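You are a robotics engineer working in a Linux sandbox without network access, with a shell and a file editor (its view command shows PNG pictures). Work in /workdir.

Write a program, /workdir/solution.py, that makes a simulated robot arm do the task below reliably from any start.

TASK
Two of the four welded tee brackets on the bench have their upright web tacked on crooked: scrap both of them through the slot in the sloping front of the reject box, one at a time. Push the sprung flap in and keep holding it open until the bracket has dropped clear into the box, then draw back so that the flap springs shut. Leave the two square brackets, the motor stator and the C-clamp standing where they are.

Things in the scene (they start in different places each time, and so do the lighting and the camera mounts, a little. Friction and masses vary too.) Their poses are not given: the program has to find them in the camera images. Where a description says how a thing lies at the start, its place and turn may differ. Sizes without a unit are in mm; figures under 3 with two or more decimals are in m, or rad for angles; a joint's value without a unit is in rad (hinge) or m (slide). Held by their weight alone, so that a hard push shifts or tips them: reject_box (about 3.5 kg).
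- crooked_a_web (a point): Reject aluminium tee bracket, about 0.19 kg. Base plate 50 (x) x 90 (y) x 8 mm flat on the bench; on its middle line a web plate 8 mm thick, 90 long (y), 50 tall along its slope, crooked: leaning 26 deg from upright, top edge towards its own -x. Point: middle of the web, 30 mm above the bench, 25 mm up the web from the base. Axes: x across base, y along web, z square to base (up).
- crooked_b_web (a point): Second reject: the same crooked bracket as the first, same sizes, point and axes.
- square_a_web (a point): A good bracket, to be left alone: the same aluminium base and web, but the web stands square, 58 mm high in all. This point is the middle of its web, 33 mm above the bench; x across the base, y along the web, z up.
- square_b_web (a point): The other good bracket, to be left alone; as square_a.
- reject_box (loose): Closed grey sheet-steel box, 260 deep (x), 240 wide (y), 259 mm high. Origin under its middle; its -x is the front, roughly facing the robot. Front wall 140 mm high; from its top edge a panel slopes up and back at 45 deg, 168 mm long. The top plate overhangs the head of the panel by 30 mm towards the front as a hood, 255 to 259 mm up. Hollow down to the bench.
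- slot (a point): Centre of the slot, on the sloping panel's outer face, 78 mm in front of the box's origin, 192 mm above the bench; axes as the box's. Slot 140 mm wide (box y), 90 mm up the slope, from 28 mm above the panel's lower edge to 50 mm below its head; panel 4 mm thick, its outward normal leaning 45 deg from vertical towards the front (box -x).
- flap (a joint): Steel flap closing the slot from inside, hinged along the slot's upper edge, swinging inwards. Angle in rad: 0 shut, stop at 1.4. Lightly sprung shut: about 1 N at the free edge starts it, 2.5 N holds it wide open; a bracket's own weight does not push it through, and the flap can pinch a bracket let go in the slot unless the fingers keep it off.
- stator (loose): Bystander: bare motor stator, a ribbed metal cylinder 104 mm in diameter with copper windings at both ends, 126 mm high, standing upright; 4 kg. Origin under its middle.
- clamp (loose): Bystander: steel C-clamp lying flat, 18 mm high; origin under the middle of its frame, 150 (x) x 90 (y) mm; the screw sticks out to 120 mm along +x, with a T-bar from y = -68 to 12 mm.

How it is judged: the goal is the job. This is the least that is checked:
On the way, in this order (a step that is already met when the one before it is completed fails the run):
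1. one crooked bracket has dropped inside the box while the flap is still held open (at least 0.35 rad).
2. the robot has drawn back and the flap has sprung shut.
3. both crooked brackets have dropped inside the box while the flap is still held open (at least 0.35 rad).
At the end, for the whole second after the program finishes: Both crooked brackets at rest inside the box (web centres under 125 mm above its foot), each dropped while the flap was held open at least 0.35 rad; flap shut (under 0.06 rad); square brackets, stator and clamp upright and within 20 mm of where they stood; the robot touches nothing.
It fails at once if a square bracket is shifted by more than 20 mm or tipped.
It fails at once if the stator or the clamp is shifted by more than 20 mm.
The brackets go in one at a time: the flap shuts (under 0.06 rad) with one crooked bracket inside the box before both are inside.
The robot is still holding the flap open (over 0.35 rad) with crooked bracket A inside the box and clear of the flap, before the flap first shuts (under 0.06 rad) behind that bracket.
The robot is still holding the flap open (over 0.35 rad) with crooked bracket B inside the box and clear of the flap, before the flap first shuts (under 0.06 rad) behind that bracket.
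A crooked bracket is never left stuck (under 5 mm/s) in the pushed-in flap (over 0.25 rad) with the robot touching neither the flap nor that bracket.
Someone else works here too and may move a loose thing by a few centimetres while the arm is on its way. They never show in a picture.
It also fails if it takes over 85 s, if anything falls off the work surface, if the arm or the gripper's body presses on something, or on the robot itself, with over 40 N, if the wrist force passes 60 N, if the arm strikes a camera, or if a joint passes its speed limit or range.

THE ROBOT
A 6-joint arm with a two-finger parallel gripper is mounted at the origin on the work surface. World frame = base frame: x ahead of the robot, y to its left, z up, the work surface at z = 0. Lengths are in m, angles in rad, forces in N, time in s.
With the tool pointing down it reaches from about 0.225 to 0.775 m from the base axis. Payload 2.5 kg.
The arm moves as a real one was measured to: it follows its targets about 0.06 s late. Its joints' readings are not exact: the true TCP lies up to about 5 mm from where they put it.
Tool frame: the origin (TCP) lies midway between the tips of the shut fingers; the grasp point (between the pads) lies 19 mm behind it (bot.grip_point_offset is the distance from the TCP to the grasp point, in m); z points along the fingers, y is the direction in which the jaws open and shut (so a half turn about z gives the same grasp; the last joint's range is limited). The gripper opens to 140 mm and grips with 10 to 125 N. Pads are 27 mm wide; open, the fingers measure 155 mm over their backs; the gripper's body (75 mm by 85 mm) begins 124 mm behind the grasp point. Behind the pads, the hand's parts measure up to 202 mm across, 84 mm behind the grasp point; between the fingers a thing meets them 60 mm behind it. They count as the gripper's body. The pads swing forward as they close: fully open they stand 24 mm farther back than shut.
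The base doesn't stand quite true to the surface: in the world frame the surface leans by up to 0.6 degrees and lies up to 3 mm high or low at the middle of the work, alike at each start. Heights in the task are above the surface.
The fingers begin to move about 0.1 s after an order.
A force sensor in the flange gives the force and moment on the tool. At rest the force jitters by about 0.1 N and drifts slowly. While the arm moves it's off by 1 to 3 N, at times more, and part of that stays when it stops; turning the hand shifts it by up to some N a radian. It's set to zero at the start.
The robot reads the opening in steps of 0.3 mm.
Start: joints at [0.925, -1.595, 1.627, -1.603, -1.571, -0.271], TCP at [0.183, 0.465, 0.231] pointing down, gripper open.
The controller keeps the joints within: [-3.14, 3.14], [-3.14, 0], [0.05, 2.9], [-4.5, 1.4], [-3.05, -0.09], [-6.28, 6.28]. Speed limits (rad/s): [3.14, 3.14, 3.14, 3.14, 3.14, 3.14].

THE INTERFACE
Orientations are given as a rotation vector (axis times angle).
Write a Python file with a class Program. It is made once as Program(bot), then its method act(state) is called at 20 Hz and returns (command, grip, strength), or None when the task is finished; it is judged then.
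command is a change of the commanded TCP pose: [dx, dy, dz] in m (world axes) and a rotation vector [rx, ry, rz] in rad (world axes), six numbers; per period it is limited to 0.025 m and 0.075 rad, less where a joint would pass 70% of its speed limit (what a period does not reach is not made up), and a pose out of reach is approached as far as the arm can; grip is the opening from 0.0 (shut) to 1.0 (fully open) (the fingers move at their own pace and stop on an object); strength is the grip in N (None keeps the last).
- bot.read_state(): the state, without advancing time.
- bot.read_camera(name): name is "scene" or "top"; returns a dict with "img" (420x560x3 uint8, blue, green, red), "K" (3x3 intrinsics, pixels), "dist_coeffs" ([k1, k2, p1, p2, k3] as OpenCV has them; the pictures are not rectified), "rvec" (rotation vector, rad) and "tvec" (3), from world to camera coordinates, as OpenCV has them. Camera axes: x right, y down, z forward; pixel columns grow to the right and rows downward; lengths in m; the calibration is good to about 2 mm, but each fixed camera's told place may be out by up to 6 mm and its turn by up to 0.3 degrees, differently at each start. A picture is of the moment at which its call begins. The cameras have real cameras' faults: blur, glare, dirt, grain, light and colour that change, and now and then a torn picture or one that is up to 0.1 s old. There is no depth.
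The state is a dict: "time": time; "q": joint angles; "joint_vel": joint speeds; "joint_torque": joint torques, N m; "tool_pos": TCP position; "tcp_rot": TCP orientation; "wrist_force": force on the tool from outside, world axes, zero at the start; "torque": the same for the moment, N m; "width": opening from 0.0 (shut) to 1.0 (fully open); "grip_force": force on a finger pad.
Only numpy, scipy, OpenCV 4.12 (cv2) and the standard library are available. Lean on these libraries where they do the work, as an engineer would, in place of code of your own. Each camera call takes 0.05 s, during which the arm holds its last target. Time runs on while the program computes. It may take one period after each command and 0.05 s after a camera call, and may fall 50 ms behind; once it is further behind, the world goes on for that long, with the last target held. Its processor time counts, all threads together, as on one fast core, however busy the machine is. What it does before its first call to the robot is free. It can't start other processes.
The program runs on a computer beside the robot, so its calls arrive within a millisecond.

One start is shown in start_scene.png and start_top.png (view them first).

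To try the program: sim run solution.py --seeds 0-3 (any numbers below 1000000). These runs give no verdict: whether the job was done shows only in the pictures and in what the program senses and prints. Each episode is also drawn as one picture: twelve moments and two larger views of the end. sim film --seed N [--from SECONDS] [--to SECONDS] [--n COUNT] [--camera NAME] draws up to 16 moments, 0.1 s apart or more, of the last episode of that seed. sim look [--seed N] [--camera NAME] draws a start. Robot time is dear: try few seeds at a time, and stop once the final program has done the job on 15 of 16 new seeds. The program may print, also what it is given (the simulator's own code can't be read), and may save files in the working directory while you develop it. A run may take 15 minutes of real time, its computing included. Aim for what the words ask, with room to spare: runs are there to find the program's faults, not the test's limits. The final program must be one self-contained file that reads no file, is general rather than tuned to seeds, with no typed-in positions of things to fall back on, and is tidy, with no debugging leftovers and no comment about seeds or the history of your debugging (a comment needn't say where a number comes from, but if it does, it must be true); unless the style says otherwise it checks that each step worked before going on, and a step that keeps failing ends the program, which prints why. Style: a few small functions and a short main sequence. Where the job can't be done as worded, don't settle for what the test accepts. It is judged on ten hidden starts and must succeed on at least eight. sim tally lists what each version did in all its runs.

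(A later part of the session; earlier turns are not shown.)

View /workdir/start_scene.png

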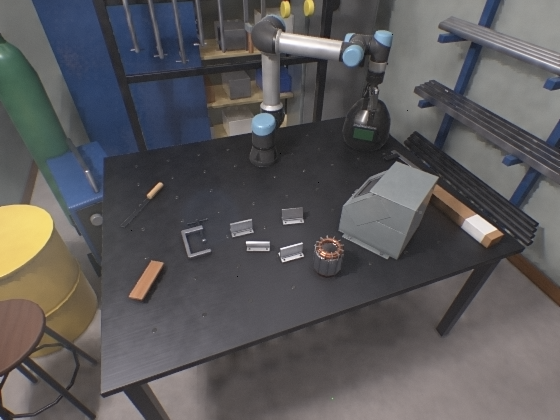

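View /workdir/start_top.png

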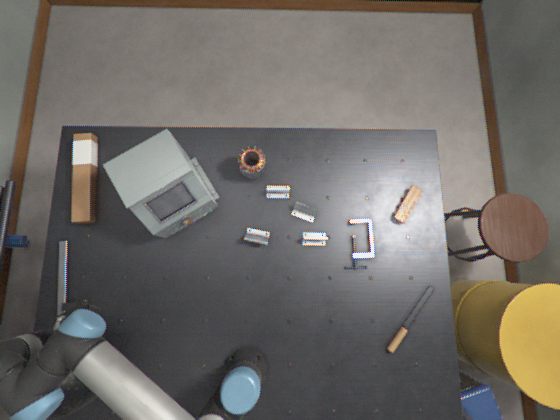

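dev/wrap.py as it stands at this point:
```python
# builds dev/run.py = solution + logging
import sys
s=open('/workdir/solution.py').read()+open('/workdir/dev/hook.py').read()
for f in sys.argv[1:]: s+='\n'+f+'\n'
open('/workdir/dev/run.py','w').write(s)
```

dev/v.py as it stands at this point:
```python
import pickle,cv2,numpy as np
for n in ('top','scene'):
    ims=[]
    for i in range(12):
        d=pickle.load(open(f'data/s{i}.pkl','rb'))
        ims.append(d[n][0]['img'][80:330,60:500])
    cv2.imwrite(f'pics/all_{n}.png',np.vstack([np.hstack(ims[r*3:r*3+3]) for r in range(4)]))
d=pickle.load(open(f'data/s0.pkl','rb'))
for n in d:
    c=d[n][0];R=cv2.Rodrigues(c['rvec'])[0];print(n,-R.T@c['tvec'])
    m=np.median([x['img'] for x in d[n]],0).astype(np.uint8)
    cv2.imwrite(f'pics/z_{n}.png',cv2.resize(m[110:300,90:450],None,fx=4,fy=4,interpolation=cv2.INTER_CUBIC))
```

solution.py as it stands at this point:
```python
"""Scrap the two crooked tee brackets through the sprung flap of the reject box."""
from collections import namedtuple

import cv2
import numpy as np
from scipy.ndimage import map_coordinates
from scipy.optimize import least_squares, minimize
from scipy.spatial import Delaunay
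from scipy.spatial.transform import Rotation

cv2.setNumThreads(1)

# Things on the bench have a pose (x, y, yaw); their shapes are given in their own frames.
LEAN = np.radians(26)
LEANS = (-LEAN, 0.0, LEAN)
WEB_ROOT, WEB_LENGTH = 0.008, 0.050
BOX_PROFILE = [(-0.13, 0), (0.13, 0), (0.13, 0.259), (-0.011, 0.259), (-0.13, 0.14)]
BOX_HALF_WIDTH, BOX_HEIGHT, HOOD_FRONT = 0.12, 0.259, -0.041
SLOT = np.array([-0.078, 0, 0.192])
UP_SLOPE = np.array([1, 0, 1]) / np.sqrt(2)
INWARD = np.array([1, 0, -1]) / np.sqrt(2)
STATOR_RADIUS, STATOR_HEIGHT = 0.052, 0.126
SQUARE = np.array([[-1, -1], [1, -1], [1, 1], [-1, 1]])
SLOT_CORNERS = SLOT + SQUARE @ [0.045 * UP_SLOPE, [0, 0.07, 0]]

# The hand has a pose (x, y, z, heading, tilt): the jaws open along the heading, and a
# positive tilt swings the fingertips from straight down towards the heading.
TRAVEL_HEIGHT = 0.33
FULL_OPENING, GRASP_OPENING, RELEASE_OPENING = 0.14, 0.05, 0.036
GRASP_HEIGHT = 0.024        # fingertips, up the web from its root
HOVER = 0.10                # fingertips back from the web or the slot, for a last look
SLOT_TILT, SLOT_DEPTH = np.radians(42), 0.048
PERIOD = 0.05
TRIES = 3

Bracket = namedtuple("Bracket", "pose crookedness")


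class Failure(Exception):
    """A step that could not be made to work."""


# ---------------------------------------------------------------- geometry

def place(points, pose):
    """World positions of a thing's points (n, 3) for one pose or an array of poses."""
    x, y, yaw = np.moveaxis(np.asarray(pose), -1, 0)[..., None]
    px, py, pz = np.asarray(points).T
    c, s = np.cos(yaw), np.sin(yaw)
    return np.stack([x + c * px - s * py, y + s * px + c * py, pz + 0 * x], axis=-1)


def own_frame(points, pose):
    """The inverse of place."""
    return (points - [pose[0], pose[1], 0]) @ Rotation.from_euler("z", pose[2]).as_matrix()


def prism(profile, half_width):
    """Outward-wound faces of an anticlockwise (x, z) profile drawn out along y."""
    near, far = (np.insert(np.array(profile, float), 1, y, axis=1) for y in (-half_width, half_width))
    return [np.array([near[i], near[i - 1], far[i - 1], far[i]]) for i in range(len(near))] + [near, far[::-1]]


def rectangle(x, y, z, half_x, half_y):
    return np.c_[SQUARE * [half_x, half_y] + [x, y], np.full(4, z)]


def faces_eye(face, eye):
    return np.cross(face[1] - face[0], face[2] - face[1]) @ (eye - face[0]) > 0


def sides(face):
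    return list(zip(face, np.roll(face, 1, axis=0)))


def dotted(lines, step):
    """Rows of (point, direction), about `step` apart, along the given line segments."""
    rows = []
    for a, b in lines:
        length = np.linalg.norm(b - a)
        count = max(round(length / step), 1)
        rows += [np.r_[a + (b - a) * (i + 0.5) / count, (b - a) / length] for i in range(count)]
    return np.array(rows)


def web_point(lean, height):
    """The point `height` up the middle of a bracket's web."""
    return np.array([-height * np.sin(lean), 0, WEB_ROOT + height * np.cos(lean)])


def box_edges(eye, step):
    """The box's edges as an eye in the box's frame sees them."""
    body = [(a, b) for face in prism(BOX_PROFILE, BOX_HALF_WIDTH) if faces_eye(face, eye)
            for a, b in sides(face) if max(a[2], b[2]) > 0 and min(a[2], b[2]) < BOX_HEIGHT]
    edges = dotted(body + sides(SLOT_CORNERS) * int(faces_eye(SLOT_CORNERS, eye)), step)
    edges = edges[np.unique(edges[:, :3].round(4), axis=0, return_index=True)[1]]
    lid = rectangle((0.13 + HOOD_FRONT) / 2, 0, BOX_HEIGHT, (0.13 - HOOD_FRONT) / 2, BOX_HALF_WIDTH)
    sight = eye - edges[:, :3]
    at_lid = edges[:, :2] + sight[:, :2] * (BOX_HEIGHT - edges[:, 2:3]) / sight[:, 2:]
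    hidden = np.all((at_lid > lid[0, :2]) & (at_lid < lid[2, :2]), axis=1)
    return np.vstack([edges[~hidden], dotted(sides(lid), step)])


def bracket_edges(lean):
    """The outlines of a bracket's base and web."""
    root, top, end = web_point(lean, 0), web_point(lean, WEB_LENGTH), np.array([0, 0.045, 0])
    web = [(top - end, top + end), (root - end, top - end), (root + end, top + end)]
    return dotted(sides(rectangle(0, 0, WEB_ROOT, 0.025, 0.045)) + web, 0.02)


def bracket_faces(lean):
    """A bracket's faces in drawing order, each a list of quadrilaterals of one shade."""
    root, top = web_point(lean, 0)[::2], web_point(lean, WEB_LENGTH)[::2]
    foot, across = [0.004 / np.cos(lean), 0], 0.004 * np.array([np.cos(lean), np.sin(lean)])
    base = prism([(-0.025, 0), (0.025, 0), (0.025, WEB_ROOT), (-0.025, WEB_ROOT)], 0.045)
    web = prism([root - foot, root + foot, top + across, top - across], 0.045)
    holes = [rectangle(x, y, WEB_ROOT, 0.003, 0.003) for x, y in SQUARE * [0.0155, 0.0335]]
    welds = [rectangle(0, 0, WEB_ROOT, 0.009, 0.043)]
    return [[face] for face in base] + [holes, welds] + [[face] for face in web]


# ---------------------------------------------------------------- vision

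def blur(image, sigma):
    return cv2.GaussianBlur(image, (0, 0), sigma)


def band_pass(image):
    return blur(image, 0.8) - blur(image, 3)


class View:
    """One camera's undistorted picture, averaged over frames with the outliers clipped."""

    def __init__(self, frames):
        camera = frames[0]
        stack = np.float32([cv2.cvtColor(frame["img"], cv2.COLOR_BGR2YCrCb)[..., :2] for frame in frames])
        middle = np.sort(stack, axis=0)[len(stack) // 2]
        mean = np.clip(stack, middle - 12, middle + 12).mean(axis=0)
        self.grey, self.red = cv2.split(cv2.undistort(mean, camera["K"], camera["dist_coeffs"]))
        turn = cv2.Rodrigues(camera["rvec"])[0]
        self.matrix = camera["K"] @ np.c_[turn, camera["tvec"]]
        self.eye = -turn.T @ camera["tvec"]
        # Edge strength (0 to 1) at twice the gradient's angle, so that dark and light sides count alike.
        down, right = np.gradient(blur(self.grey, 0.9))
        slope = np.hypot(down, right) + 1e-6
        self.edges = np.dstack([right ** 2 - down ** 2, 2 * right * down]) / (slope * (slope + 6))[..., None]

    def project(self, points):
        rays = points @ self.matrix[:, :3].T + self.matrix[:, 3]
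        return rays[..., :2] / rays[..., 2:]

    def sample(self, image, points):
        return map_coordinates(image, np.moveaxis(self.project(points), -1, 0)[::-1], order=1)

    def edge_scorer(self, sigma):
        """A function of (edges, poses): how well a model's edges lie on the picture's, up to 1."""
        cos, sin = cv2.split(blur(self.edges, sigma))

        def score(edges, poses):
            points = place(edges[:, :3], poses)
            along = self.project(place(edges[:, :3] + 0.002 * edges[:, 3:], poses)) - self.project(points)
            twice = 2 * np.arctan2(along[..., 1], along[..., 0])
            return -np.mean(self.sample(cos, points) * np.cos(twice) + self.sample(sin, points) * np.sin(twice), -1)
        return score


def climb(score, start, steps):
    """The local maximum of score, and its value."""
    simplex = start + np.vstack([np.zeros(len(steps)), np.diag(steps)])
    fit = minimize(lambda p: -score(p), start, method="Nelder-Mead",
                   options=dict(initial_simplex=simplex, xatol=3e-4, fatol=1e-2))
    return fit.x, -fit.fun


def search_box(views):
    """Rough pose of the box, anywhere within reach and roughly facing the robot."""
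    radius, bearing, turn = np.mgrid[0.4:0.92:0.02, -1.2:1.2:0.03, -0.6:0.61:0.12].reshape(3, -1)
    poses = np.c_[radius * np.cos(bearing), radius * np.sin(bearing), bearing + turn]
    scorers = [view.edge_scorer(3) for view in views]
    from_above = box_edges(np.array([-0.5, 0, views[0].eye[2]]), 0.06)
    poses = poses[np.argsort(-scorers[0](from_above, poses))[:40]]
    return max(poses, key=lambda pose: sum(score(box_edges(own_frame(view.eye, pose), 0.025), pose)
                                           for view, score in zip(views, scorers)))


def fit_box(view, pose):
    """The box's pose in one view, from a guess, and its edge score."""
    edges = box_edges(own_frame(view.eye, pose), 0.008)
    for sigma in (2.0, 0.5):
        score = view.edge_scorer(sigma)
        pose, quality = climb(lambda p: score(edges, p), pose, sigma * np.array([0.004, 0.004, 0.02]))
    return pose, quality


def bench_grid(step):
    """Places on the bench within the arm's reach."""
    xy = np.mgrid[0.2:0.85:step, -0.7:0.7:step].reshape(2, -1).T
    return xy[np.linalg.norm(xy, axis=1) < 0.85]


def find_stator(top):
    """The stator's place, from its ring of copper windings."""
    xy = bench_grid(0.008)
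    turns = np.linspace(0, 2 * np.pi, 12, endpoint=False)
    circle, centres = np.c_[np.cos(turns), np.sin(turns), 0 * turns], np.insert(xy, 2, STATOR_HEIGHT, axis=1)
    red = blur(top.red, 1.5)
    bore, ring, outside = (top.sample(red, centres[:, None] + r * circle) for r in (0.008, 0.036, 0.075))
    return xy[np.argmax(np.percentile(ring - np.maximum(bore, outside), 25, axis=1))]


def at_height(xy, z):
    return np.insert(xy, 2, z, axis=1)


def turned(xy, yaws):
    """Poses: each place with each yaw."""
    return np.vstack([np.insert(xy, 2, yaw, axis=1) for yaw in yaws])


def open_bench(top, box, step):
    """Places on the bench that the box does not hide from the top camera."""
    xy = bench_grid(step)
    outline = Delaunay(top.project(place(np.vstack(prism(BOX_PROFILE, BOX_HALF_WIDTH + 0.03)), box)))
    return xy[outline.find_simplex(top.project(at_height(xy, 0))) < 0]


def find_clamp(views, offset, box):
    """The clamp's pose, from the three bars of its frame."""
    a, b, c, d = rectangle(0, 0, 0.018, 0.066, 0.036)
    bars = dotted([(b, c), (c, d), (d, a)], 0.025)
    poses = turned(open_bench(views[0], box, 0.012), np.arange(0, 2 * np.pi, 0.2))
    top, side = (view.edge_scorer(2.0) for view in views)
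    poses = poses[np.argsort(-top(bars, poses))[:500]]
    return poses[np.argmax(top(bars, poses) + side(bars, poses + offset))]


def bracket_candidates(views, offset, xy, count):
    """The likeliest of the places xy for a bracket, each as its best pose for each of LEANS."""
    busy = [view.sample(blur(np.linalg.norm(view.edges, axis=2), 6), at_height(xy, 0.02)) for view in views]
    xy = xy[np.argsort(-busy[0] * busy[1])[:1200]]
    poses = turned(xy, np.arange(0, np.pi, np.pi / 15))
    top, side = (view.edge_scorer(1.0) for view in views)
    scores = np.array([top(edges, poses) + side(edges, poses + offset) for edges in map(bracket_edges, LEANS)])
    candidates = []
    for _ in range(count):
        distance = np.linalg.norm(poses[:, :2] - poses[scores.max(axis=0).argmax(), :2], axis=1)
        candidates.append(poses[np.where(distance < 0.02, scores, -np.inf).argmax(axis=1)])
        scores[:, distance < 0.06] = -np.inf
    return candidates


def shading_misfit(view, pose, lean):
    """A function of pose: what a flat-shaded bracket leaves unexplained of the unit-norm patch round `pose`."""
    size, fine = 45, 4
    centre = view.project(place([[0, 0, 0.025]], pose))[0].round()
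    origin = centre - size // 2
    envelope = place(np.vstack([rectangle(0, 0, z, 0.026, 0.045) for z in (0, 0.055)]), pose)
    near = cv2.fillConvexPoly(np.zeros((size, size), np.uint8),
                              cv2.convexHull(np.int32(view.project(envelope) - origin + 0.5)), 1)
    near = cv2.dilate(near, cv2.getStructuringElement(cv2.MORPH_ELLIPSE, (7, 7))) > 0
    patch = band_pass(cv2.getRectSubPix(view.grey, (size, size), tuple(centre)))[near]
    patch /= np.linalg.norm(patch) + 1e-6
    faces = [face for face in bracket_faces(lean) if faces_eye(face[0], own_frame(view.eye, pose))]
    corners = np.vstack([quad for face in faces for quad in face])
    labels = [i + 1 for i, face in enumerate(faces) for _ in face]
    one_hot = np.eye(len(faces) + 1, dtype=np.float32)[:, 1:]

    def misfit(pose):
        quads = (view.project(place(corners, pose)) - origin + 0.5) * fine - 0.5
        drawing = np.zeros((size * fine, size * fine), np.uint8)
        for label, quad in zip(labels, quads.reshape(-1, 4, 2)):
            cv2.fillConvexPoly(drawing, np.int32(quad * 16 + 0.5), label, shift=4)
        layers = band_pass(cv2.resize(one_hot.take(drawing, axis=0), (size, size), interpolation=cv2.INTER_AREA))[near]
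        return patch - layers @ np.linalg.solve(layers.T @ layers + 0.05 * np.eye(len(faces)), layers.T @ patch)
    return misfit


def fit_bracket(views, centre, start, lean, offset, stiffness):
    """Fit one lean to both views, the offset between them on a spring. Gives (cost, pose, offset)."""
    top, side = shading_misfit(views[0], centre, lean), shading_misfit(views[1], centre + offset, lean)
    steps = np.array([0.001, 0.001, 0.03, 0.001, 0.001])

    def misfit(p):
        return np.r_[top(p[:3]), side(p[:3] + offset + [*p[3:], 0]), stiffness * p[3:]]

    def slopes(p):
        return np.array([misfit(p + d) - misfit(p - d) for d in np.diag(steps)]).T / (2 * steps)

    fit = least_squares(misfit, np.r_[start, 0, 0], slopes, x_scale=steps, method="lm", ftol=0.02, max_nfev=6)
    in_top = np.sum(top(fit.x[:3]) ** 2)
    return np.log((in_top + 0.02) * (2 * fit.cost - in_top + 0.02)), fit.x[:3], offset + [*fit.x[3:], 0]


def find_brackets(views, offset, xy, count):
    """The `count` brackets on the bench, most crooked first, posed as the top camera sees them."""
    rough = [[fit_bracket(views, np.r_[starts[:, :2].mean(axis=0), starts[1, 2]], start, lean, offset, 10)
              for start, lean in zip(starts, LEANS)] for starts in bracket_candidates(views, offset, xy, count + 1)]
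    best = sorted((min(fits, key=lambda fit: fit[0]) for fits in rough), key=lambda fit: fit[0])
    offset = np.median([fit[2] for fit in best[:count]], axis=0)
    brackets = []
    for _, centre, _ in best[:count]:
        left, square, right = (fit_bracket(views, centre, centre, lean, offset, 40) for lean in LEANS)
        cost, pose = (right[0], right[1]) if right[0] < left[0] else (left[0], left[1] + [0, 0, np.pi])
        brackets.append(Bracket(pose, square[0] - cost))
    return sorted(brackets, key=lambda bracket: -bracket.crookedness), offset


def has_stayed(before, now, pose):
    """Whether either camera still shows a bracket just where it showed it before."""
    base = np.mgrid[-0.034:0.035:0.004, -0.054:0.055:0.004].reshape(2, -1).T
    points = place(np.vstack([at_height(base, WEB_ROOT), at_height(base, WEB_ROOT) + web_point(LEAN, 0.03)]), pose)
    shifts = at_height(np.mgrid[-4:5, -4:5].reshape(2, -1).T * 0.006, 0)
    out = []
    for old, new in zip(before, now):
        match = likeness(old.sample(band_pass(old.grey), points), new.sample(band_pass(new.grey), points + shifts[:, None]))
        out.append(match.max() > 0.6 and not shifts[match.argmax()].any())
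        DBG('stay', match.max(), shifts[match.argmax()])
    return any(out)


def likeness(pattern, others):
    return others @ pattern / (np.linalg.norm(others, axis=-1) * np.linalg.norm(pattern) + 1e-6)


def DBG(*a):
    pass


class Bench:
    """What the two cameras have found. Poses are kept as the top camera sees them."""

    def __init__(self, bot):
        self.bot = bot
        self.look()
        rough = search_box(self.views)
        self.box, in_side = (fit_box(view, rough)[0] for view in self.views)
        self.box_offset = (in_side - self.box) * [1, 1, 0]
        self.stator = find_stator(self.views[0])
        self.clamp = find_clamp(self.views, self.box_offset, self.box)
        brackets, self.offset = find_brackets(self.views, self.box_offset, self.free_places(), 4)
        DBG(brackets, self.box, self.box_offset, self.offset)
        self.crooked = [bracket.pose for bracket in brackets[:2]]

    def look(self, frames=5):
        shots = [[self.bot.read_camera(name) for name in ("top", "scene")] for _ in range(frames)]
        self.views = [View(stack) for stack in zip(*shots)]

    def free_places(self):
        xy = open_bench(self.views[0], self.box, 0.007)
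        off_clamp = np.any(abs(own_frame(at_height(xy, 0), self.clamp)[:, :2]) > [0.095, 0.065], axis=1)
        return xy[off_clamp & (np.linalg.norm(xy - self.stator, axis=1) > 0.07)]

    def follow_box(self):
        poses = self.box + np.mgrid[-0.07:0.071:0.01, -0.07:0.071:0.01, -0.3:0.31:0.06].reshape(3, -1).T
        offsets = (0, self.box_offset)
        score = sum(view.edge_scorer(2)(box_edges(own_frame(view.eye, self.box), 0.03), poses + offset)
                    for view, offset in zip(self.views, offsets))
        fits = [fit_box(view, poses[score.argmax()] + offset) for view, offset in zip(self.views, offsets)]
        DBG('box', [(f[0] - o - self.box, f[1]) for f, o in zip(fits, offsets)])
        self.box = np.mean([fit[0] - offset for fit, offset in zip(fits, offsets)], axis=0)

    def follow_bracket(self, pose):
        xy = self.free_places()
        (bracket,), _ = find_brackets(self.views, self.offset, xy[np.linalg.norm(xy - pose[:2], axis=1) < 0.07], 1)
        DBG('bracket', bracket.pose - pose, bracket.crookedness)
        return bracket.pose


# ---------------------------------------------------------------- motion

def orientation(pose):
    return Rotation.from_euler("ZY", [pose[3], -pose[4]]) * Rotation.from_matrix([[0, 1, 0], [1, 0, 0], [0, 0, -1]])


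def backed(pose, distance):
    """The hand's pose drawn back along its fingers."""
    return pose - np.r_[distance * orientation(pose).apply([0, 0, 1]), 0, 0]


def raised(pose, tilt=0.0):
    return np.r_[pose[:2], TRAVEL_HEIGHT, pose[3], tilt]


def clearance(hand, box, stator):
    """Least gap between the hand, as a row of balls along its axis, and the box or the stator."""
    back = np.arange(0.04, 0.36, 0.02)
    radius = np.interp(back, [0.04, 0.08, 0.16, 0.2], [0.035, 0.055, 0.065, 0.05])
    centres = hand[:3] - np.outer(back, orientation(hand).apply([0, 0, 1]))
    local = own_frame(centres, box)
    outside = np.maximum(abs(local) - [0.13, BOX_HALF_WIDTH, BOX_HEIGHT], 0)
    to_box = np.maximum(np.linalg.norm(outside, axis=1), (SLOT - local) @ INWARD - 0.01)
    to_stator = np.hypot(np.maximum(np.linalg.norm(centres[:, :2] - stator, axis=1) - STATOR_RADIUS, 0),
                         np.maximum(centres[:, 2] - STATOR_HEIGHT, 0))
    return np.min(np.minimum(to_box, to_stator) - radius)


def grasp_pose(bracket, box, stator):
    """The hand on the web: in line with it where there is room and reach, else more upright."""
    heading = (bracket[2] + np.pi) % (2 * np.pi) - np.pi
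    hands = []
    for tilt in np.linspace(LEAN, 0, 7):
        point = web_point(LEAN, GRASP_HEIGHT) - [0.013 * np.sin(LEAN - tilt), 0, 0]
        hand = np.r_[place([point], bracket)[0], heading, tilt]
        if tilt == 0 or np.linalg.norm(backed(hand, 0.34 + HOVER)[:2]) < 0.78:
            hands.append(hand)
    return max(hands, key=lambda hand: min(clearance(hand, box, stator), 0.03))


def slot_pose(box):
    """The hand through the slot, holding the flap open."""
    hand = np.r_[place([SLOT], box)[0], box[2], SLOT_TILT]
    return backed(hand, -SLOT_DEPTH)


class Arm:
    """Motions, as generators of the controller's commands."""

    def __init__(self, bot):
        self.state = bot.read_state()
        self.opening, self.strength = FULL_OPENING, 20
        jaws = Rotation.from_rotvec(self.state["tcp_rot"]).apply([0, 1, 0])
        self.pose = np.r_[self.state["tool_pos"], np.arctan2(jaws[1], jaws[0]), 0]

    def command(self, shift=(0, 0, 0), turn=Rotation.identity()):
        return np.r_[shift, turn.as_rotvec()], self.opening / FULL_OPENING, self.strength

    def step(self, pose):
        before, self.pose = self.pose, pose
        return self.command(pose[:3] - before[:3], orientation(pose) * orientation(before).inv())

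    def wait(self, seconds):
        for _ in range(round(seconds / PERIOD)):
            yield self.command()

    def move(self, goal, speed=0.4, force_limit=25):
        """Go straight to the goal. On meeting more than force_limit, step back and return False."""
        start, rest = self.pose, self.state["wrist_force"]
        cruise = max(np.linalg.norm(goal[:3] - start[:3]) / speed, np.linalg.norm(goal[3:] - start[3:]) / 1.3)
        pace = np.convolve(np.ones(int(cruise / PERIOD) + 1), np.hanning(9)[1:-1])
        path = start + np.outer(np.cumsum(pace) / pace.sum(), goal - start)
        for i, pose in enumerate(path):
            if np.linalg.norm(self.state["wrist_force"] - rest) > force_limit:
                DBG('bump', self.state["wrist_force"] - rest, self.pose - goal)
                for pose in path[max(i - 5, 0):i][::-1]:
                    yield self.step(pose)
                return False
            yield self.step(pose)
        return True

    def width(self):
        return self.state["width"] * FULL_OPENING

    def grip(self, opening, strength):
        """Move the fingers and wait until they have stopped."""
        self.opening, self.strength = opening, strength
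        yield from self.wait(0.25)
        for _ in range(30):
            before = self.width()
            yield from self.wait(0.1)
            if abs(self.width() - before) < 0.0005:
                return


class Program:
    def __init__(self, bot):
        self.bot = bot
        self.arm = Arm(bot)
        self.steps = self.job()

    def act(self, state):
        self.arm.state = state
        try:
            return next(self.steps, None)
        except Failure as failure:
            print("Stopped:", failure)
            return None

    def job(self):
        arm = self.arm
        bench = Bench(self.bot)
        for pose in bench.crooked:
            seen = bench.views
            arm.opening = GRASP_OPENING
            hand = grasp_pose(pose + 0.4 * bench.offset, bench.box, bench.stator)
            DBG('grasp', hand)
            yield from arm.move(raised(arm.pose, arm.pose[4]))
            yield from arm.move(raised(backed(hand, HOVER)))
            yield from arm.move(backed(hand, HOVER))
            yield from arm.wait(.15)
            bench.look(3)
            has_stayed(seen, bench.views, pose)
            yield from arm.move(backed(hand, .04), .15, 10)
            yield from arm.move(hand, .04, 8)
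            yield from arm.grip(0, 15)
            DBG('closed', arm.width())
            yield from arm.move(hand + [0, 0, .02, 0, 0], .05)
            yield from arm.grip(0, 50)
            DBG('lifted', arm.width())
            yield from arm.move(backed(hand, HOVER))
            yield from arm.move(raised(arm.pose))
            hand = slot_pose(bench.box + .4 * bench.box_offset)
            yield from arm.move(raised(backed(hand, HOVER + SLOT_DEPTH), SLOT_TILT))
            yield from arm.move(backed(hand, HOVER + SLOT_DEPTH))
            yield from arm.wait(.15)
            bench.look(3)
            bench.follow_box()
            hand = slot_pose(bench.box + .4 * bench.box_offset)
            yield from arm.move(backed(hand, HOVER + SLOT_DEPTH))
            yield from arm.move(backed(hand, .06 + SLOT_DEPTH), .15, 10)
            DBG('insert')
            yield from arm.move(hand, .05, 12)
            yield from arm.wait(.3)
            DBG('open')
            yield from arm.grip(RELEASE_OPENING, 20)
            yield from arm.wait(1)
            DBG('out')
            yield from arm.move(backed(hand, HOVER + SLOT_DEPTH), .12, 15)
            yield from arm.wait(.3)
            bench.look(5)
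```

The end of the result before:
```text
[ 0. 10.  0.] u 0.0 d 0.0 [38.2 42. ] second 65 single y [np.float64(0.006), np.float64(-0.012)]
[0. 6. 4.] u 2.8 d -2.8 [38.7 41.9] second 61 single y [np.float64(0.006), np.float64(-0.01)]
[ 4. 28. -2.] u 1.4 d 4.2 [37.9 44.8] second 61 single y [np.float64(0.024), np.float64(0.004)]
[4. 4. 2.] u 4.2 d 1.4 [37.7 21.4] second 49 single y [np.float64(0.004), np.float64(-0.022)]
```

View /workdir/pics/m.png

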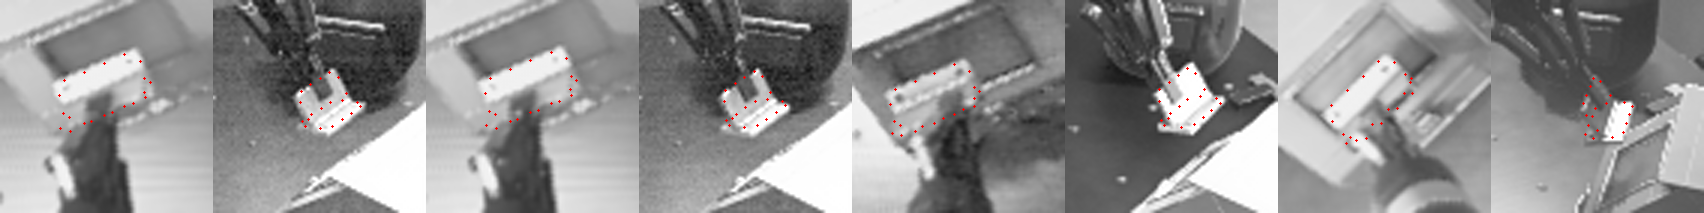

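```bash
cd /workdir; python3 - <<'E'
s=open('solution.py').read()
s=s[:s.index('def has_stayed')]
s=s.replace("SLOT_TILT, SLOT_DEPTH = np.radians(42), 0.048","SLOT_TILT, SLOT_DEPTH = np.radians(36), 0.052")
s=s.replace("PERIOD = 0.05\n","SIDE_WEIGHT = 0.4           # the scene camera's share in a position; the top camera has the rest\nPERIOD = 0.05\n")
s=s.replace('Bracket = namedtuple("Bracket", "pose crookedness")','''# Crookedness is the log of how much better a crooked web explains the pictures than a square one.
Bracket = namedtuple("Bracket", "pose crookedness")''')
s=s.replace("def bracket_edges(lean):","def bracket_edges(lean, step=0.02):").replace("+ web, 0.02)","+ web, step)")
s=s.replace('''    for _ in range(count):
        distance''','''    while len(candidates) < count and np.isfinite(scores.max()):
        distance''')
# move helpers into the geometry section
a=s.index('def at_height'); b=s.index('def open_bench'); h=s[a:b]; s=s[:a]+s[b:]
s=s.replace('def prism(',h+'def prism(').replace('np.insert(xy, 2, STATOR_HEIGHT, axis=1)','at_height(xy, STATOR_HEIGHT)')
s+='''def likeness(before, now, points, moved_points):
    """Correlation of the detail at `points` in one view with that at `moved_points` in a later one."""
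    old, new = before.sample(band_pass(before.grey), points), now.sample(band_pass(now.grey), moved_points)
    return new @ old / (np.linalg.norm(new, axis=-1) * np.linalg.norm(old) + 1e-6)


def DBG(*a): pass


class Bench:
    """What the cameras have found. Poses are as the top camera sees them; offsets lead to the scene camera's."""

    def __init__(self, bot):
        self.bot = bot
        for _ in range(TRIES):
            self.survey()
            weakest_reject, worst_good = (bracket.crookedness for bracket in self.brackets[1:3])
            if weakest_reject > -0.2 and weakest_reject - worst_good > 0.4:
                return
        raise Failure("cannot tell two crooked brackets from two square ones")

    def look(self, frames=3):
        shots = [[self.bot.read_camera(name) for name in ("top", "scene")] for _ in range(frames)]
        self.views = [View(stack) for stack in zip(*shots)]

    def survey(self):
        self.look(7)
        rough = search_box(self.views)
        self.box, in_side = (fit_box(view, rough)[0] for view in self.views)
        self.box_offset = (in_side - self.box) * [1, 1, 0]
        self.shut_flap = self.views[0], self.box
        self.stator = find_stator(self.views[0])
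        self.clamp = find_clamp(self.views, self.box_offset, self.box)
        self.brackets, self.offset = find_brackets(self.views, self.box_offset, self.free_places(), 4)
        self.brackets_seen = self.views
        DBG('survey', [(b.pose, round(float(b.crookedness), 2)) for b in self.brackets], self.box, self.box_offset, self.offset)

    def free_places(self):
        xy = open_bench(self.views[0], self.box, 0.007)
        off_clamp = np.any(abs(own_frame(at_height(xy, 0), self.clamp)[:, :2]) > [0.095, 0.065], axis=1)
        return xy[off_clamp & (np.linalg.norm(xy - self.stator, axis=1) > 0.07)]

    def target(self):
        """The pose of the bracket that is next to go."""
        return self.brackets[0].pose + SIDE_WEIGHT * self.offset

    def target_has_stayed(self):
        """Whether either camera still shows that bracket just where it was found."""
        base = at_height(np.mgrid[-0.034:0.035:0.004, -0.054:0.055:0.004].reshape(2, -1).T, WEB_ROOT)
        points = place(np.vstack([base, base + web_point(LEAN, 0.03)]), self.target())
        shifts = at_height(np.mgrid[-4:5, -4:5].reshape(2, -1).T * 0.006, 0)
        matches = [likeness(before, now, points, points + shifts[:, None])
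                   for before, now in zip(self.brackets_seen, self.views)]
        DBG('stay', [(round(float(m.max()), 2), shifts[m.argmax(), :2]) for m in matches])
        return any(match.max() > 0.6 and not shifts[match.argmax()].any() for match in matches)

    def follow_target(self):
        """Find that bracket again near where it was."""
        xy, old = self.free_places(), self.brackets[0].pose
        distances = np.array([np.linalg.norm(xy - bracket.pose[:2], axis=1) for bracket in self.brackets])
        near = (distances[0] < 0.07) & (distances[1:].min(axis=0) > 0.05)
        (found,), _ = find_brackets(self.views, self.offset, xy[near], 1)
        DBG('follow', found.pose - old, found.crookedness)
        if found.crookedness < -0.2:
            raise Failure("a crooked bracket has gone from its place")
        turn = (found.pose[2] - old[2] + np.pi / 2) % np.pi - np.pi / 2
        self.brackets[0] = found._replace(pose=np.r_[found.pose[:2], old[2] + turn])
        return np.linalg.norm(found.pose[:2] - old[:2])

    def follow_box(self):
        """Find the box again near where it was."""
        poses = self.box + np.mgrid[-0.07:0.071:0.01, -0.07:0.071:0.01, -0.3:0.31:0.06].reshape(3, -1).T
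        cameras = list(zip(self.views, (0, self.box_offset)))
        score = sum(view.edge_scorer(2)(box_edges(own_frame(view.eye, self.box), 0.03), poses + offset)
                    for view, offset in cameras)
        fits = [fit_box(view, poses[score.argmax()] + offset) for view, offset in cameras]
        DBG('box', [(f[0] - o - self.box, round(float(f[1]), 2)) for f, (_, o) in zip(fits, cameras)])
        if max(quality for _, quality in fits) < 0.25:
            raise Failure("lost sight of the box")
        self.box = np.average([fits[0][0], fits[1][0] - self.box_offset], axis=0, weights=[q ** 2 for _, q in fits])

    def held_shift(self, hand):
        """How far the held bracket is seen from where the hand should have it, in the heading's frame."""
        edges, turn = bracket_edges(LEAN, 0.01), Rotation.from_euler("y", LEAN - hand[4])
        edges = np.c_[turn.apply(edges[:, :3] - web_point(LEAN, GRASP_HEIGHT)), turn.apply(edges[:, 3:])]
        xy, heights = np.mgrid[-8:9, -18:19].reshape(2, -1).T * 0.002, np.arange(-6, 7) * 0.002
        poses = turned(place(at_height(xy, 0), hand[[0, 1, 3]])[:, :2], [hand[3]])
        scorers = [(view.edge_scorer(0.7), share * self.box_offset)
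                   for view, share in zip(self.views, (-SIDE_WEIGHT, 1 - SIDE_WEIGHT))]
        scores = np.array([sum(score(edges + [0, 0, hand[2] + z, 0, 0, 0], poses + offset) for score, offset in scorers)
                           for z in heights])
        level, spot = np.unravel_index(scores.argmax(), scores.shape)
        DBG('held', np.r_[xy[spot], heights[level]], round(float(scores.max()), 2))
        return np.r_[xy[spot], heights[level]] * (scores.max() > 0.4)

    def flap_is_shut(self):
        """Whether the slot looks from above as it did at the start."""
        grid = np.mgrid[-0.02:0.051:0.003, -0.085:0.086:0.003].reshape(2, -1).T
        points = SLOT + grid @ [UP_SLOPE, [0, 1, 0]]
        shifts = at_height(np.mgrid[-2:3, -2:3].reshape(2, -1).T * 0.002, 0)
        before, box = self.shut_flap
        match = likeness(before, self.views[0], place(points, box), place(points, self.box) + shifts[:, None]).max()
        DBG('flap', round(float(match), 2))
        return match > 0.5

    def obstacles(self):
        """Everything but the target, as upright blocks: (pose, least x, most x, half width, height)."""
        box = [(self.box, x, 0.13, BOX_HALF_WIDTH, z) for x, z in
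               [(-0.13, 0.17), (-0.10, 0.20), (-0.07, 0.23), (HOOD_FRONT, BOX_HEIGHT)]]
        stator = [(np.r_[self.stator, yaw], -STATOR_RADIUS, STATOR_RADIUS, 0.022, STATOR_HEIGHT)
                  for yaw in np.arange(4) * np.pi / 4]
        brackets = [(bracket.pose, -0.025, 0.025, 0.045, 0.058) for bracket in self.brackets[1:]]
        return box + stator + brackets + [(self.clamp, -0.075, 0.12, 0.068, 0.018)]


# ---------------------------------------------------------------- hand poses

def orientation(hand):
    return Rotation.from_euler("ZY", [hand[3], -hand[4]]) * Rotation.from_matrix([[0, 1, 0], [1, 0, 0], [0, 0, -1]])


def backed(hand, distance):
    """The hand drawn back along its fingers."""
    return hand - np.r_[orientation(hand).apply([0, 0, distance]), 0, 0]


def raised(hand):
    """The hand upright above its place, clear of everything."""
    return np.r_[hand[:2], TRAVEL_HEIGHT, hand[3], 0]


def clearance(hand, obstacles):
    """The least gap between the obstacles and the hand at its grasp opening."""
    back = np.arange(0, 0.34, 0.01)
    half_x = np.interp(back, [0.06, 0.08, 0.14, 0.24, 0.27], [0.014, 0.02, 0.038, 0.04, 0.055])
    half_y = np.interp(back, [0.06, 0.08, 0.17, 0.2, 0.27], [0.039, 0.056, 0.07, 0.045, 0.055])
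    shape = np.vstack([np.c_[i * half_x, j * half_y, -back] for i in (-1, 0, 1) for j in (-1, -0.5, 0, 0.5, 1)])
    points = hand[:3] + orientation(hand).apply(shape)
    gaps = []
    for pose, front, rear, half_width, height in obstacles:
        local = own_frame(points, pose)
        beyond = np.maximum([front, -half_width, -1] - local, local - [rear, half_width, height])
        gaps.append(np.min(np.linalg.norm(beyond.clip(0), axis=1) + beyond.max(axis=1).clip(None, 0)))
    return min(gaps)


def grasp_pose(bracket, obstacles):
    """The hand on the web: in line with it if there is room and reach, else more upright."""
    heading = (bracket[2] + np.pi) % (2 * np.pi) - np.pi
    hands = []
    for tilt in np.linspace(LEAN, 0, 7):
        tips = web_point(LEAN, GRASP_HEIGHT) - [(WEB_LENGTH - GRASP_HEIGHT) / 2 * np.sin(LEAN - tilt), 0, 0]
        hands.append(np.r_[place([tips], bracket)[0], heading, tilt])
    hands = [hand for hand in hands if hand[4] == 0 or np.linalg.norm(backed(hand, 0.34 + HOVER)[:2]) < 0.78]
    return max(hands, key=lambda hand: min(clearance(hand, obstacles), 0.025))


def slot_pose(bench, shift=(0, 0, 0)):
    """The fingertips at the middle of the slot, less a shift in the box's frame."""
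    box = bench.box + SIDE_WEIGHT * bench.box_offset
    return np.r_[place([SLOT - shift], box)[0], box[2], SLOT_TILT]


# ---------------------------------------------------------------- motion

class Arm:
    """Motions, as generators of the controller's commands."""

    def __init__(self, bot):
        self.state = bot.read_state()
        self.opening, self.strength = FULL_OPENING, 20
        jaws = Rotation.from_rotvec(self.state["tcp_rot"]).apply([0, 1, 0])
        self.pose = np.r_[self.state["tool_pos"], np.arctan2(jaws[1], jaws[0]), 0]

    def width(self):
        return self.state["width"] * FULL_OPENING

    def command(self, change):
        return change, self.opening / FULL_OPENING, self.strength

    def step(self, pose):
        before, self.pose = self.pose, pose
        return self.command(np.r_[pose[:3] - before[:3], (orientation(pose) * orientation(before).inv()).as_rotvec()])

    def wait(self, seconds):
        for _ in range(round(seconds / PERIOD)):
            yield self.command(np.zeros(6))

    def feel(self, goal, speed, force_limit=14):
        """Go straight to the goal. On meeting more than force_limit, step back and return False."""
        start, rest = self.pose, self.state["wrist_force"]
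        cruise = max(np.linalg.norm(goal[:3] - start[:3]) / speed, np.linalg.norm(goal[3:] - start[3:]) / 1.2)
        pace = np.convolve(np.ones(int(cruise / PERIOD) + 1), np.hanning(9)[1:-1])
        path = start + np.outer(np.cumsum(pace) / pace.sum(), goal - start)
        for i, pose in enumerate(path):
            if np.linalg.norm(self.state["wrist_force"] - rest) > force_limit:
                DBG('bump', self.state["wrist_force"] - rest, self.pose - goal)
                for earlier in path[max(i - 9, 0):i][::-1][::2]:
                    yield self.step(earlier)
                return False
            yield self.step(pose)
        return True

    def go(self, *goals, speed=0.35):
        for goal in goals:
            if not (yield from self.feel(goal, speed, force_limit=30)):
                raise Failure("the hand ran into something")

    def settle(self):
        """Come to rest, and make up whatever the controller's limits have cut from the moves."""
        for _ in range(8):
            yield from self.wait(0.2)
            shift = self.pose[:3] - self.state["tool_pos"]
            turn = (orientation(self.pose) * Rotation.from_rotvec(self.state["tcp_rot"]).inv()).as_rotvec()
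            excess = max(np.linalg.norm(shift) / 0.002, np.linalg.norm(turn) / 0.01)
            if excess < 1:
                return
            DBG('settle', shift, turn)
            steps = int(excess / 3) + 1
            for _ in range(steps):
                yield self.command(np.r_[shift, turn] / steps)
        raise Failure("the arm cannot reach its goal")

    def grip(self, opening, strength):
        """Move the fingers and wait until they have stopped."""
        self.opening, self.strength = opening, strength
        yield from self.wait(0.25)
        for _ in range(20):
            before = self.width()
            yield from self.wait(0.1)
            if abs(self.width() - before) < 0.0005:
                return

    def holds_web(self):
        return 0.003 < self.width() < 0.012


# ---------------------------------------------------------------- the job

def face_slot(arm, bench):
    """Wait in front of the slot, from where the cameras see the whole job, and look."""
    standby = backed(slot_pose(bench), HOVER)
    if np.linalg.norm(standby[:3] - arm.pose[:3]) > 0.15:
        yield from arm.go(raised(arm.pose), raised(standby) + [0, 0, 0, 0, SLOT_TILT / 2])
    yield from arm.go(standby)
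    yield from arm.settle()
    bench.look(5)
    bench.follow_box()


def grasp(arm, hand):
    """Close on the web and lift; returns whether the bracket has come along."""
    if (yield from arm.feel(backed(hand, 0.04), 0.12)) and (yield from arm.feel(hand, 0.025)):
        yield from arm.grip(0, 12)
        yield from arm.go(hand + [0, 0, 0.02, 0, 0], speed=0.05)
        yield from arm.grip(0, 50)
        DBG('grasped', arm.width())
        if not arm.holds_web():
            yield from arm.feel(hand + [0, 0, 0.005, 0, 0], 0.025)
            yield from arm.grip(GRASP_OPENING, 20)
    yield from arm.go(backed(hand, HOVER), speed=0.2)
    return arm.holds_web()


def pick(arm, bench):
    """Lift the next crooked bracket by its web, finding it afresh if it has been moved."""
    confirmed = False
    for _ in range(TRIES + 1):
        hand = grasp_pose(bench.target(), bench.obstacles())
        DBG('grasp', hand, clearance(hand, bench.obstacles()))
        arm.opening = GRASP_OPENING
        yield from arm.go(raised(arm.pose), raised(backed(hand, HOVER)), backed(hand, HOVER))
        yield from arm.settle()
        bench.look()
        # The hand may hide the bracket from both cameras; then a look from afar has to do.
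        if (confirmed or bench.target_has_stayed()) and (yield from grasp(arm, hand)):
            bench.brackets.pop(0)
            return
        yield from face_slot(arm, bench)
        bench.stator = find_stator(bench.views[0])
        confirmed = bench.follow_target() < 0.004
    raise Failure("could not grasp a crooked bracket")


def insert(arm, bench):
    """Push the flap in with the bracket, until the fingers are far enough in to hold it open."""
    for _ in range(TRIES):
        yield from face_slot(arm, bench)
        if not arm.holds_web():
            raise Failure("the bracket slipped from the fingers")
        shift = bench.held_shift(arm.pose)
        hand = slot_pose(bench, [0, shift[1], 0] + np.clip(shift @ UP_SLOPE, -0.006, 0.006) * UP_SLOPE)
        yield from arm.go(backed(hand, 0.07), speed=0.12)
        if (yield from arm.feel(backed(hand, -SLOT_DEPTH), 0.05)):
            return
        yield from arm.go(backed(hand, HOVER), speed=0.1)
    raise Failure("the bracket will not go through the slot")


def drop(arm):
    """Let go with the upper finger holding the flap, and pinch to make sure that the bracket has gone."""
    for extra in np.arange(TRIES) * 0.007:
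        yield from arm.wait(0.2)
        yield from arm.grip(RELEASE_OPENING + extra, 12)
        yield from arm.wait(0.8)
        flap_load = arm.state["grip_force"]
        DBG('load', flap_load, arm.width())
        yield from arm.grip(0, 12)
        DBG('pinch', arm.state["grip_force"], arm.width())
        if arm.width() < 0.003:
            if flap_load < 0.3:
                raise Failure("the flap was not resting on the fingers when the bracket dropped")
            return
    raise Failure("the bracket will not drop from the fingers")


def withdraw(arm, bench):
    """Draw back and see that the flap has sprung shut."""
    yield from arm.go(backed(arm.pose, SLOT_DEPTH + 0.03), speed=0.1)
    for _ in range(TRIES):
        yield from face_slot(arm, bench)
        if bench.flap_is_shut():
            return
    raise Failure("the flap has not sprung shut")


def scrap_rejects(arm, bot):
    bench = Bench(bot)
    for _ in range(2):
        yield from pick(arm, bench)
        yield from insert(arm, bench)
        yield from drop(arm)
        yield from withdraw(arm, bench)
    print("Both crooked brackets are in the box and the flap is shut.")


class Program:
    def __init__(self, bot):
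        self.arm = Arm(bot)
        self.steps = scrap_rejects(self.arm, bot)

    def act(self, state):
        self.arm.state = state
        try:
            return next(self.steps, None)
        except Failure as failure:
            print("Stopped:", failure)
            return None
'''
# per-bracket reference pictures
s=s.replace('namedtuple("Bracket", "pose crookedness")','namedtuple("Bracket", "pose crookedness views")').replace("Bracket(pose, square[0] - cost)","Bracket(pose, square[0] - cost, views)").replace("        self.brackets_seen = self.views\n","").replace("self.brackets_seen","self.brackets[0].views")
open('solution.py','w').write(s)
h=open('dev/hook.py').read(); open('dev/hook.py','w').write(h[:h.index('def probe')])
E
cat > dev/tp.py <<'E'
import sys,pickle; sys.path.insert(0,'.')
from solution import *
np.set_printoptions(precision=3,suppress=True,linewidth=200)
class Bot:
    def __init__(s,d): s.d=d;s.k=0
    def read_camera(s,n): s.k+=1; return s.d[n][(s.k//2)%6]
def go(i):
    b=Bench(Bot(pickle.load(open(f'data/s{i}.pkl','rb'))));o=f'{i} box {b.box} wr {np.linalg.norm(backed(slot_pose(b),.343+HOVER)[:2]):.2f} m {[round(float(x.crookedness),1) for x in b.brackets]}'
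    for k in range(2):
        h=grasp_pose(b.target(),b.obstacles()); o+=f' | {np.degrees(h[4]):.0f} {clearance(h,b.obstacles())*1000:.0f}'; b.brackets.pop(0)
    return o
import multiprocessing as mp
with mp.Pool(4) as p:
    for o in p.imap(go,range(40)): print(o)
E
OMP_NUM_THREADS=1 python3 dev/tp.py; python3 dev/wrap.py; sim run dev/run.py --seeds 2-3
```

```text
0 box [0.603 0.365 0.784] wr 0.39 m [1.2, 0.4, -1.7, -2.2] | 26 53 | 26 85
1 box [0.58  0.303 0.409] wr 0.31 m [2.2, 1.9, -0.6, -2.3] | 0 15 | 26 59
2 box [0.682 0.204 0.43 ] wr 0.38 m [1.9, 1.0, -1.1, -1.6] | 26 76 | 26 57
3 box [0.611 0.21  0.64 ] wr 0.34 m [2.8, 1.2, -1.6, -1.9] | 26 42 | 26 52
4 box [0.641 0.32  0.437] wr 0.37 m [2.6, 2.4, -1.3, -2.5] | 13 28 | 0 22
5 box [0.643 0.335 0.512] wr 0.39 m [2.3, 2.2, -1.7, -2.3] | 9 71 | 22 33
6 box [0.547 0.384 0.718] wr 0.34 m [1.8, 1.5, -1.8, -1.8] | 26 34 | 26 80
7 box [0.545 0.272 0.56 ] wr 0.27 m [1.2, 1.0, -1.2, -1.9] | 22 22 | 26 37
8 box [0.572 0.279 0.486] wr 0.30 m [3.2, 1.8, -1.9, -2.3] | 17 28 | 26 20
9 box [0.632 0.195 0.713] wr 0.37 m [2.7, 1.9, -1.4, -2.2] | 17 32 | 26 26
10 box [0.623 0.335 0.418] wr 0.37 m [0.5, 0.2, -1.4, -2.6] | 26 85 | 26 88
11 box [0.659 0.13  0.455] wr 0.36 m [1.7, 0.3, -1.6, -2.1] | 0 12 | 26 103
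12 box [0.61  0.158 0.741] wr 0.37 m [2.5, 2.3, -0.6, -1.7] | 26 29 | 22 84
13 box [0.673 0.257 0.482] wr 0.39 m [2.7, 2.6, -1.5, -2.2] | 22 28 | 26 65
14 box [0.579 0.298 0.415] wr 0.31 m [1.6, 1.3, -1.9, -2.6] | 26 53 | 26 52
15 box [0.689 0.181 0.508] wr 0.39 m [2.0, 1.5, -1.6, -2.5] | 9 78 | 17 78
16 box [0.631 0.184 0.545] wr 0.35 m [2.5, 0.9, -1.4, -1.5] | 0 31 | 22 27
17 box [0.603 0.18  0.553] wr 0.32 m [1.9, 1.2, -2.1, -2.5] | 26 101 | 26 54
18 box [0.55  0.281 0.423] wr 0.28 m [2.7, 2.1, -2.1, -2.6] | 26 55 | 0 8
19 box [0.584 0.231 0.448] wr 0.29 m [1.3, 0.3, -1.0, -1.5] | 26 51 | 0 20
20 box [0.587 0.241 0.615] wr 0.32 m [1.9, 1.7, -0.6, -1.4] | 26 33 | 26 57
21 box [0.574 0.139 0.458] wr 0.27 m [2.1, 1.1, -1.3, -1.4] | 26 55 | 26 77
22 box [0.667 0.252 0.661] wr 0.40 m [1.6, 1.5, -0.9, -2.1] | 0 12 | 17 27
23 box [0.67  0.206 0.428] wr 0.37 m [2.5, 1.4, -1.0, -1.0] | 26 61 | 22 29
24 box [0.551 0.29  0.618] wr 0.29 m [2.3, 2.3, -1.1, -1.8] | 26 69 | 26 29
25 box [0.647 0.108 0.537] wr 0.37 m [2.2, 1.4, 0.4, -2.4] | 26 41 | 26 40
26 box [0.656 0.266 0.522] wr 0.38 m [2.6, 2.4, -0.7, -1.2] | 26 52 | 26 58
27 box [0.605 0.124 0.684] wr 0.36 m [2.1, 1.3, -1.4, -1.7] | 26 64 | 26 39
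28 box [0.596 0.388 0.414] wr 0.38 m [4.0, 3.0, -1.7, -1.8] | 0 -1 | 9 103
29 box [0.556 0.128 0.516] wr 0.27 m [3.3, 1.4, -1.6, -2.3] | 26 30 | 26 41
30 box [0.682 0.183 0.638] wr 0.41 m [3.0, 2.9, -2.0, -2.2] | 17 25 | 26 70
31 box [0.6   0.318 0.594] wr 0.34 m [1.9, 1.2, -1.2, -1.4] | 26 29 | 0 5
32 box [0.548 0.359 0.53 ] wr 0.31 m [2.4, 2.1, -1.6, -2.6] | 26 57 | 0 18
33 box [0.637 0.33  0.502] wr 0.38 m [2.0, 1.3, -1.3, -3.6] | 26 46 | 26 26
34 box [0.547 0.154 0.666] wr 0.29 m [2.2, 1.7, -2.0, -2.7] | 26 61 | 26 44
35 box [0.549 0.184 0.786] wr 0.32 m [1.1, 1.1, -2.2, -2.7] | 26 78 | 26 114
36 box [0.533 0.183 0.548] wr 0.25 m [1.6, 1.4, -0.9, -1.7] | 22 30 | 26 47
37 box [0.565 0.336 0.695] wr 0.33 m [3.1, 2.3, -1.2, -1.7] | 26 32 | 26 74
38 box [0.575 0.31  0.642] wr 0.32 m [2.8, 2.2, -1.3, -2.1] | 26 44 | 26 88
39 box [0.563 0.298 0.522] wr 0.30 m [1.9, 1.8, -1.3, -1.6] | 26 83 | 26 66
seed 2: ran (59.95 s, 3.65 s of it while the program computed)
  peaks (forces smoothed over 0.04 s; joint_speed as a share of its limit): {'wrist_N': 5.71, 'joint_speed': 0.6}; upsets: ['crooked_a was moved 19 mm at 6.6 s']
  printed:
    2.78 survey [(array([ 0.631, -0.11 ,  3.214]), 2.61), (array([ 0.548, -0.252,  1.638]), 2.38), (array([ 0.495, -0.035,  5.253]), -1.29), (array([ 0.591, -0.369,  0.7  ]), -2.5)] [0.641 0.32  0.437] [-0.01   0.003  0.   ] [-0.005  0.003  0.   ] F [ 0.  -0.1 -0. ]
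    2.78 grasp [ 0.642 -0.107  0.03  -3.07   0.227] 0.028261764648806757 F [ 0.  -0.1 -0. ]
    7.39 stay [(0.59, array([ 0.018, -0.012])), (0.94, array([ 0.018, -0.012]))] F [-3.5  0.6  1.1]
    13.00 box [(array([ 0.   ,  0.   , -0.002]), 0.44), (array([-0.   ,  0.001,  0.006]), 0.63)] F [0.1 0.3 0.8]
    13.42 follow [ 0.017 -0.009  0.001] 2.817702706110122 F [-0.4  0.4  0.8]
    13.42 grasp [ 0.66  -0.116  0.03  -3.069  0.151] 0.030958770419278022 F [-0.4  0.4  0.8]
    18.97 stay [(0.75, array([0., 0.])), (1.0, array([0., 0.]))] F [-3.1  0.8  0.1]
    23.32 grasped 0.00548 F [-3.   0.5 -0.8]
    29.71 box [(array([-0.   , -0.001,  0.001]), 0.43), (array([-0.   ,  0.   ,  0.002]), 0.63)] F [-0.5  0.8 -0.4]
    29.83 held [ 0.008  0.014 -0.002] 0.76 F [-0.5  0.7 -0.3]
    34.53 load 1.5933683950424893 0.035894 F [-3.4 -1.1 -1.3]
    34.98 pinch 1.237212449486833 -0.0 F [-3.2 -0.8  2.6]
    37.54 box [(array([ 0.   ,  0.   , -0.008]), 0.45), (array([ 0.   , -0.   ,  0.003]), 0.63)] F [0.1 1.  0.8]
    37.54 flap 0.92 F [0.1 1.  0.8]
    37.54 grasp [ 0.547 -0.267  0.03   1.638  0.   ] 0.021686642620205684 F [0.1 1.  0.8]
    41.72 stay [(0.2, array([0.018, 0.006])), (1.0, array([0., 0.]))] F [-1.7  2.1 -0.3]
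    45.97 grasped 0.005206 F [-1.   1.5 -2.3]
    50.88 box [(array([-0.   , -0.   , -0.003]), 0.44), (array([-0.   ,  0.001,  0.001]), 0.63)] F [-0.4  1.  -1.3]
    50.96 held [ 0.01   0.016 -0.008] 0.8 F [-0.4  1.  -1.3]
    55.66 load 1.663239445479121 0.035894 F [-3.7 -0.5 -1.4]
    56.11 pinch 1.2963799669523723 -0.0 F [-3.3 -0.5  4. ]
    58.65 box [(array([ 0.   , -0.   , -0.005]), 0.44), (array([ 0.   , -0.001,  0.003]), 0.63)] F [-1.5  0.5  1. ]
    58.65 flap 0.91 F [-1.5  0.5  1. ]
    Both crooked brackets are in the box and the flap is shut.
seed 3: ran (54.08 s, 3.92 s of it while the program computed)
  peaks (forces smoothed over 0.04 s; joint_speed as a share of its limit): {'wrist_N': 5.71, 'joint_speed': 0.61}; upsets: ['crooked_a was moved 25 mm at 6.4 s']
  printed:
    2.84 survey [(array([ 0.528, -0.018,  2.265]), 2.87), (array([ 0.522, -0.208,  5.749]), 1.27), (array([ 0.651, -0.183,  5.258]), -1.56), (array([ 0.629, -0.297,  1.666]), -1.93)] [0.611 0.21  0.641] [ 0.001  0.    -0.   ] [0.003 0.002 0.   ] F [-0.4 -0.1 -0.1]
    2.84 grasp [ 0.536 -0.026  0.03   2.265  0.454] 0.042018038235487505 F [-0.4 -0.1 -0.1]
    7.51 stay [(0.98, array([0., 0.])), (0.84, array([0., 0.]))] F [-2.7 -2.6 -0.7]
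    11.81 grasped 0.00548 F [-2.9 -1.4 -3.4]
    16.80 box [(array([ 0.001, -0.002, -0.005]), 0.3), (array([-0.  , -0.  , -0.01]), 0.68)] F [-1.4 -0.7 -1.8]
    16.93 held [ 0.004  0.004 -0.004] 0.89 F [-1.4 -0.7 -1.4]
    21.63 load 1.7331349563664844 0.035894 F [-4.5 -1.6 -3. ]
    22.08 pinch 1.312208816743805 -0.0 F [-3.9 -1.9  2.3]
    24.64 box [(array([ 0.001, -0.001,  0.002]), 0.32), (array([-0.   ,  0.   , -0.001]), 0.69)] F [-1.8 -0.1 -0.1]
    24.64 flap 0.98 F [-1.8 -0.1 -0.1]
    24.64 grasp [ 0.514 -0.202  0.03  -0.534  0.454] 0.05287116134013617 F [-1.8 -0.1 -0.1]
    28.29 stay [(0.71, array([-0.012,  0.018])), (0.9, array([-0.012,  0.024]))] F [-0.2 -1.5  0. ]
    32.08 box [(array([ 0.   , -0.001,  0.002]), 0.31), (array([-0.,  0.,  0.]), 0.69)] F [-1.7 -0.1 -0.5]
    32.45 follow [-0.013  0.021 -0.004] 2.2168545377226874 F [-1.5 -0.3 -0.4]
    32.45 grasp [ 0.501 -0.18   0.03  -0.538  0.454] 0.06079301089693645 F [-1.5 -0.3 -0.4]
    36.10 stay [(0.93, array([0., 0.])), (1.0, array([0., 0.]))] F [ 0.9 -1.  -0.3]
    40.45 grasped 0.00548 F [ 0.1 -0.5 -2.9]
    45.00 box [(array([ 0.001, -0.001,  0.005]), 0.28), (array([-0.   ,  0.   , -0.002]), 0.68)] F [-1.6  0.5 -2.5]
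    45.08 held [ 0.004 -0.002 -0.002] 0.84 F [-1.4  0.2 -2.3]
    49.78 load 1.693337659125973 0.035894 F [-3.5 -1.7 -2.6]
    50.23 pinch 1.2798797173854837 -0.0 F [-3.1 -1.3  1.7]
    52.77 box [(array([ 0.001, -0.   ,  0.002]), 0.32), (array([-0.,  0., -0.]), 0.69)] F [-1.4  0.2 -0.7]
    52.77 flap 0.97 F [-1.4  0.2 -0.7]
    Both crooked brackets are in the box and the flap is shut.
seed 2 drawn, picture: /workdir/pics/film_45_2.png
seed 3 drawn, picture: /workdir/pics/film_45_3.png
2 run
```

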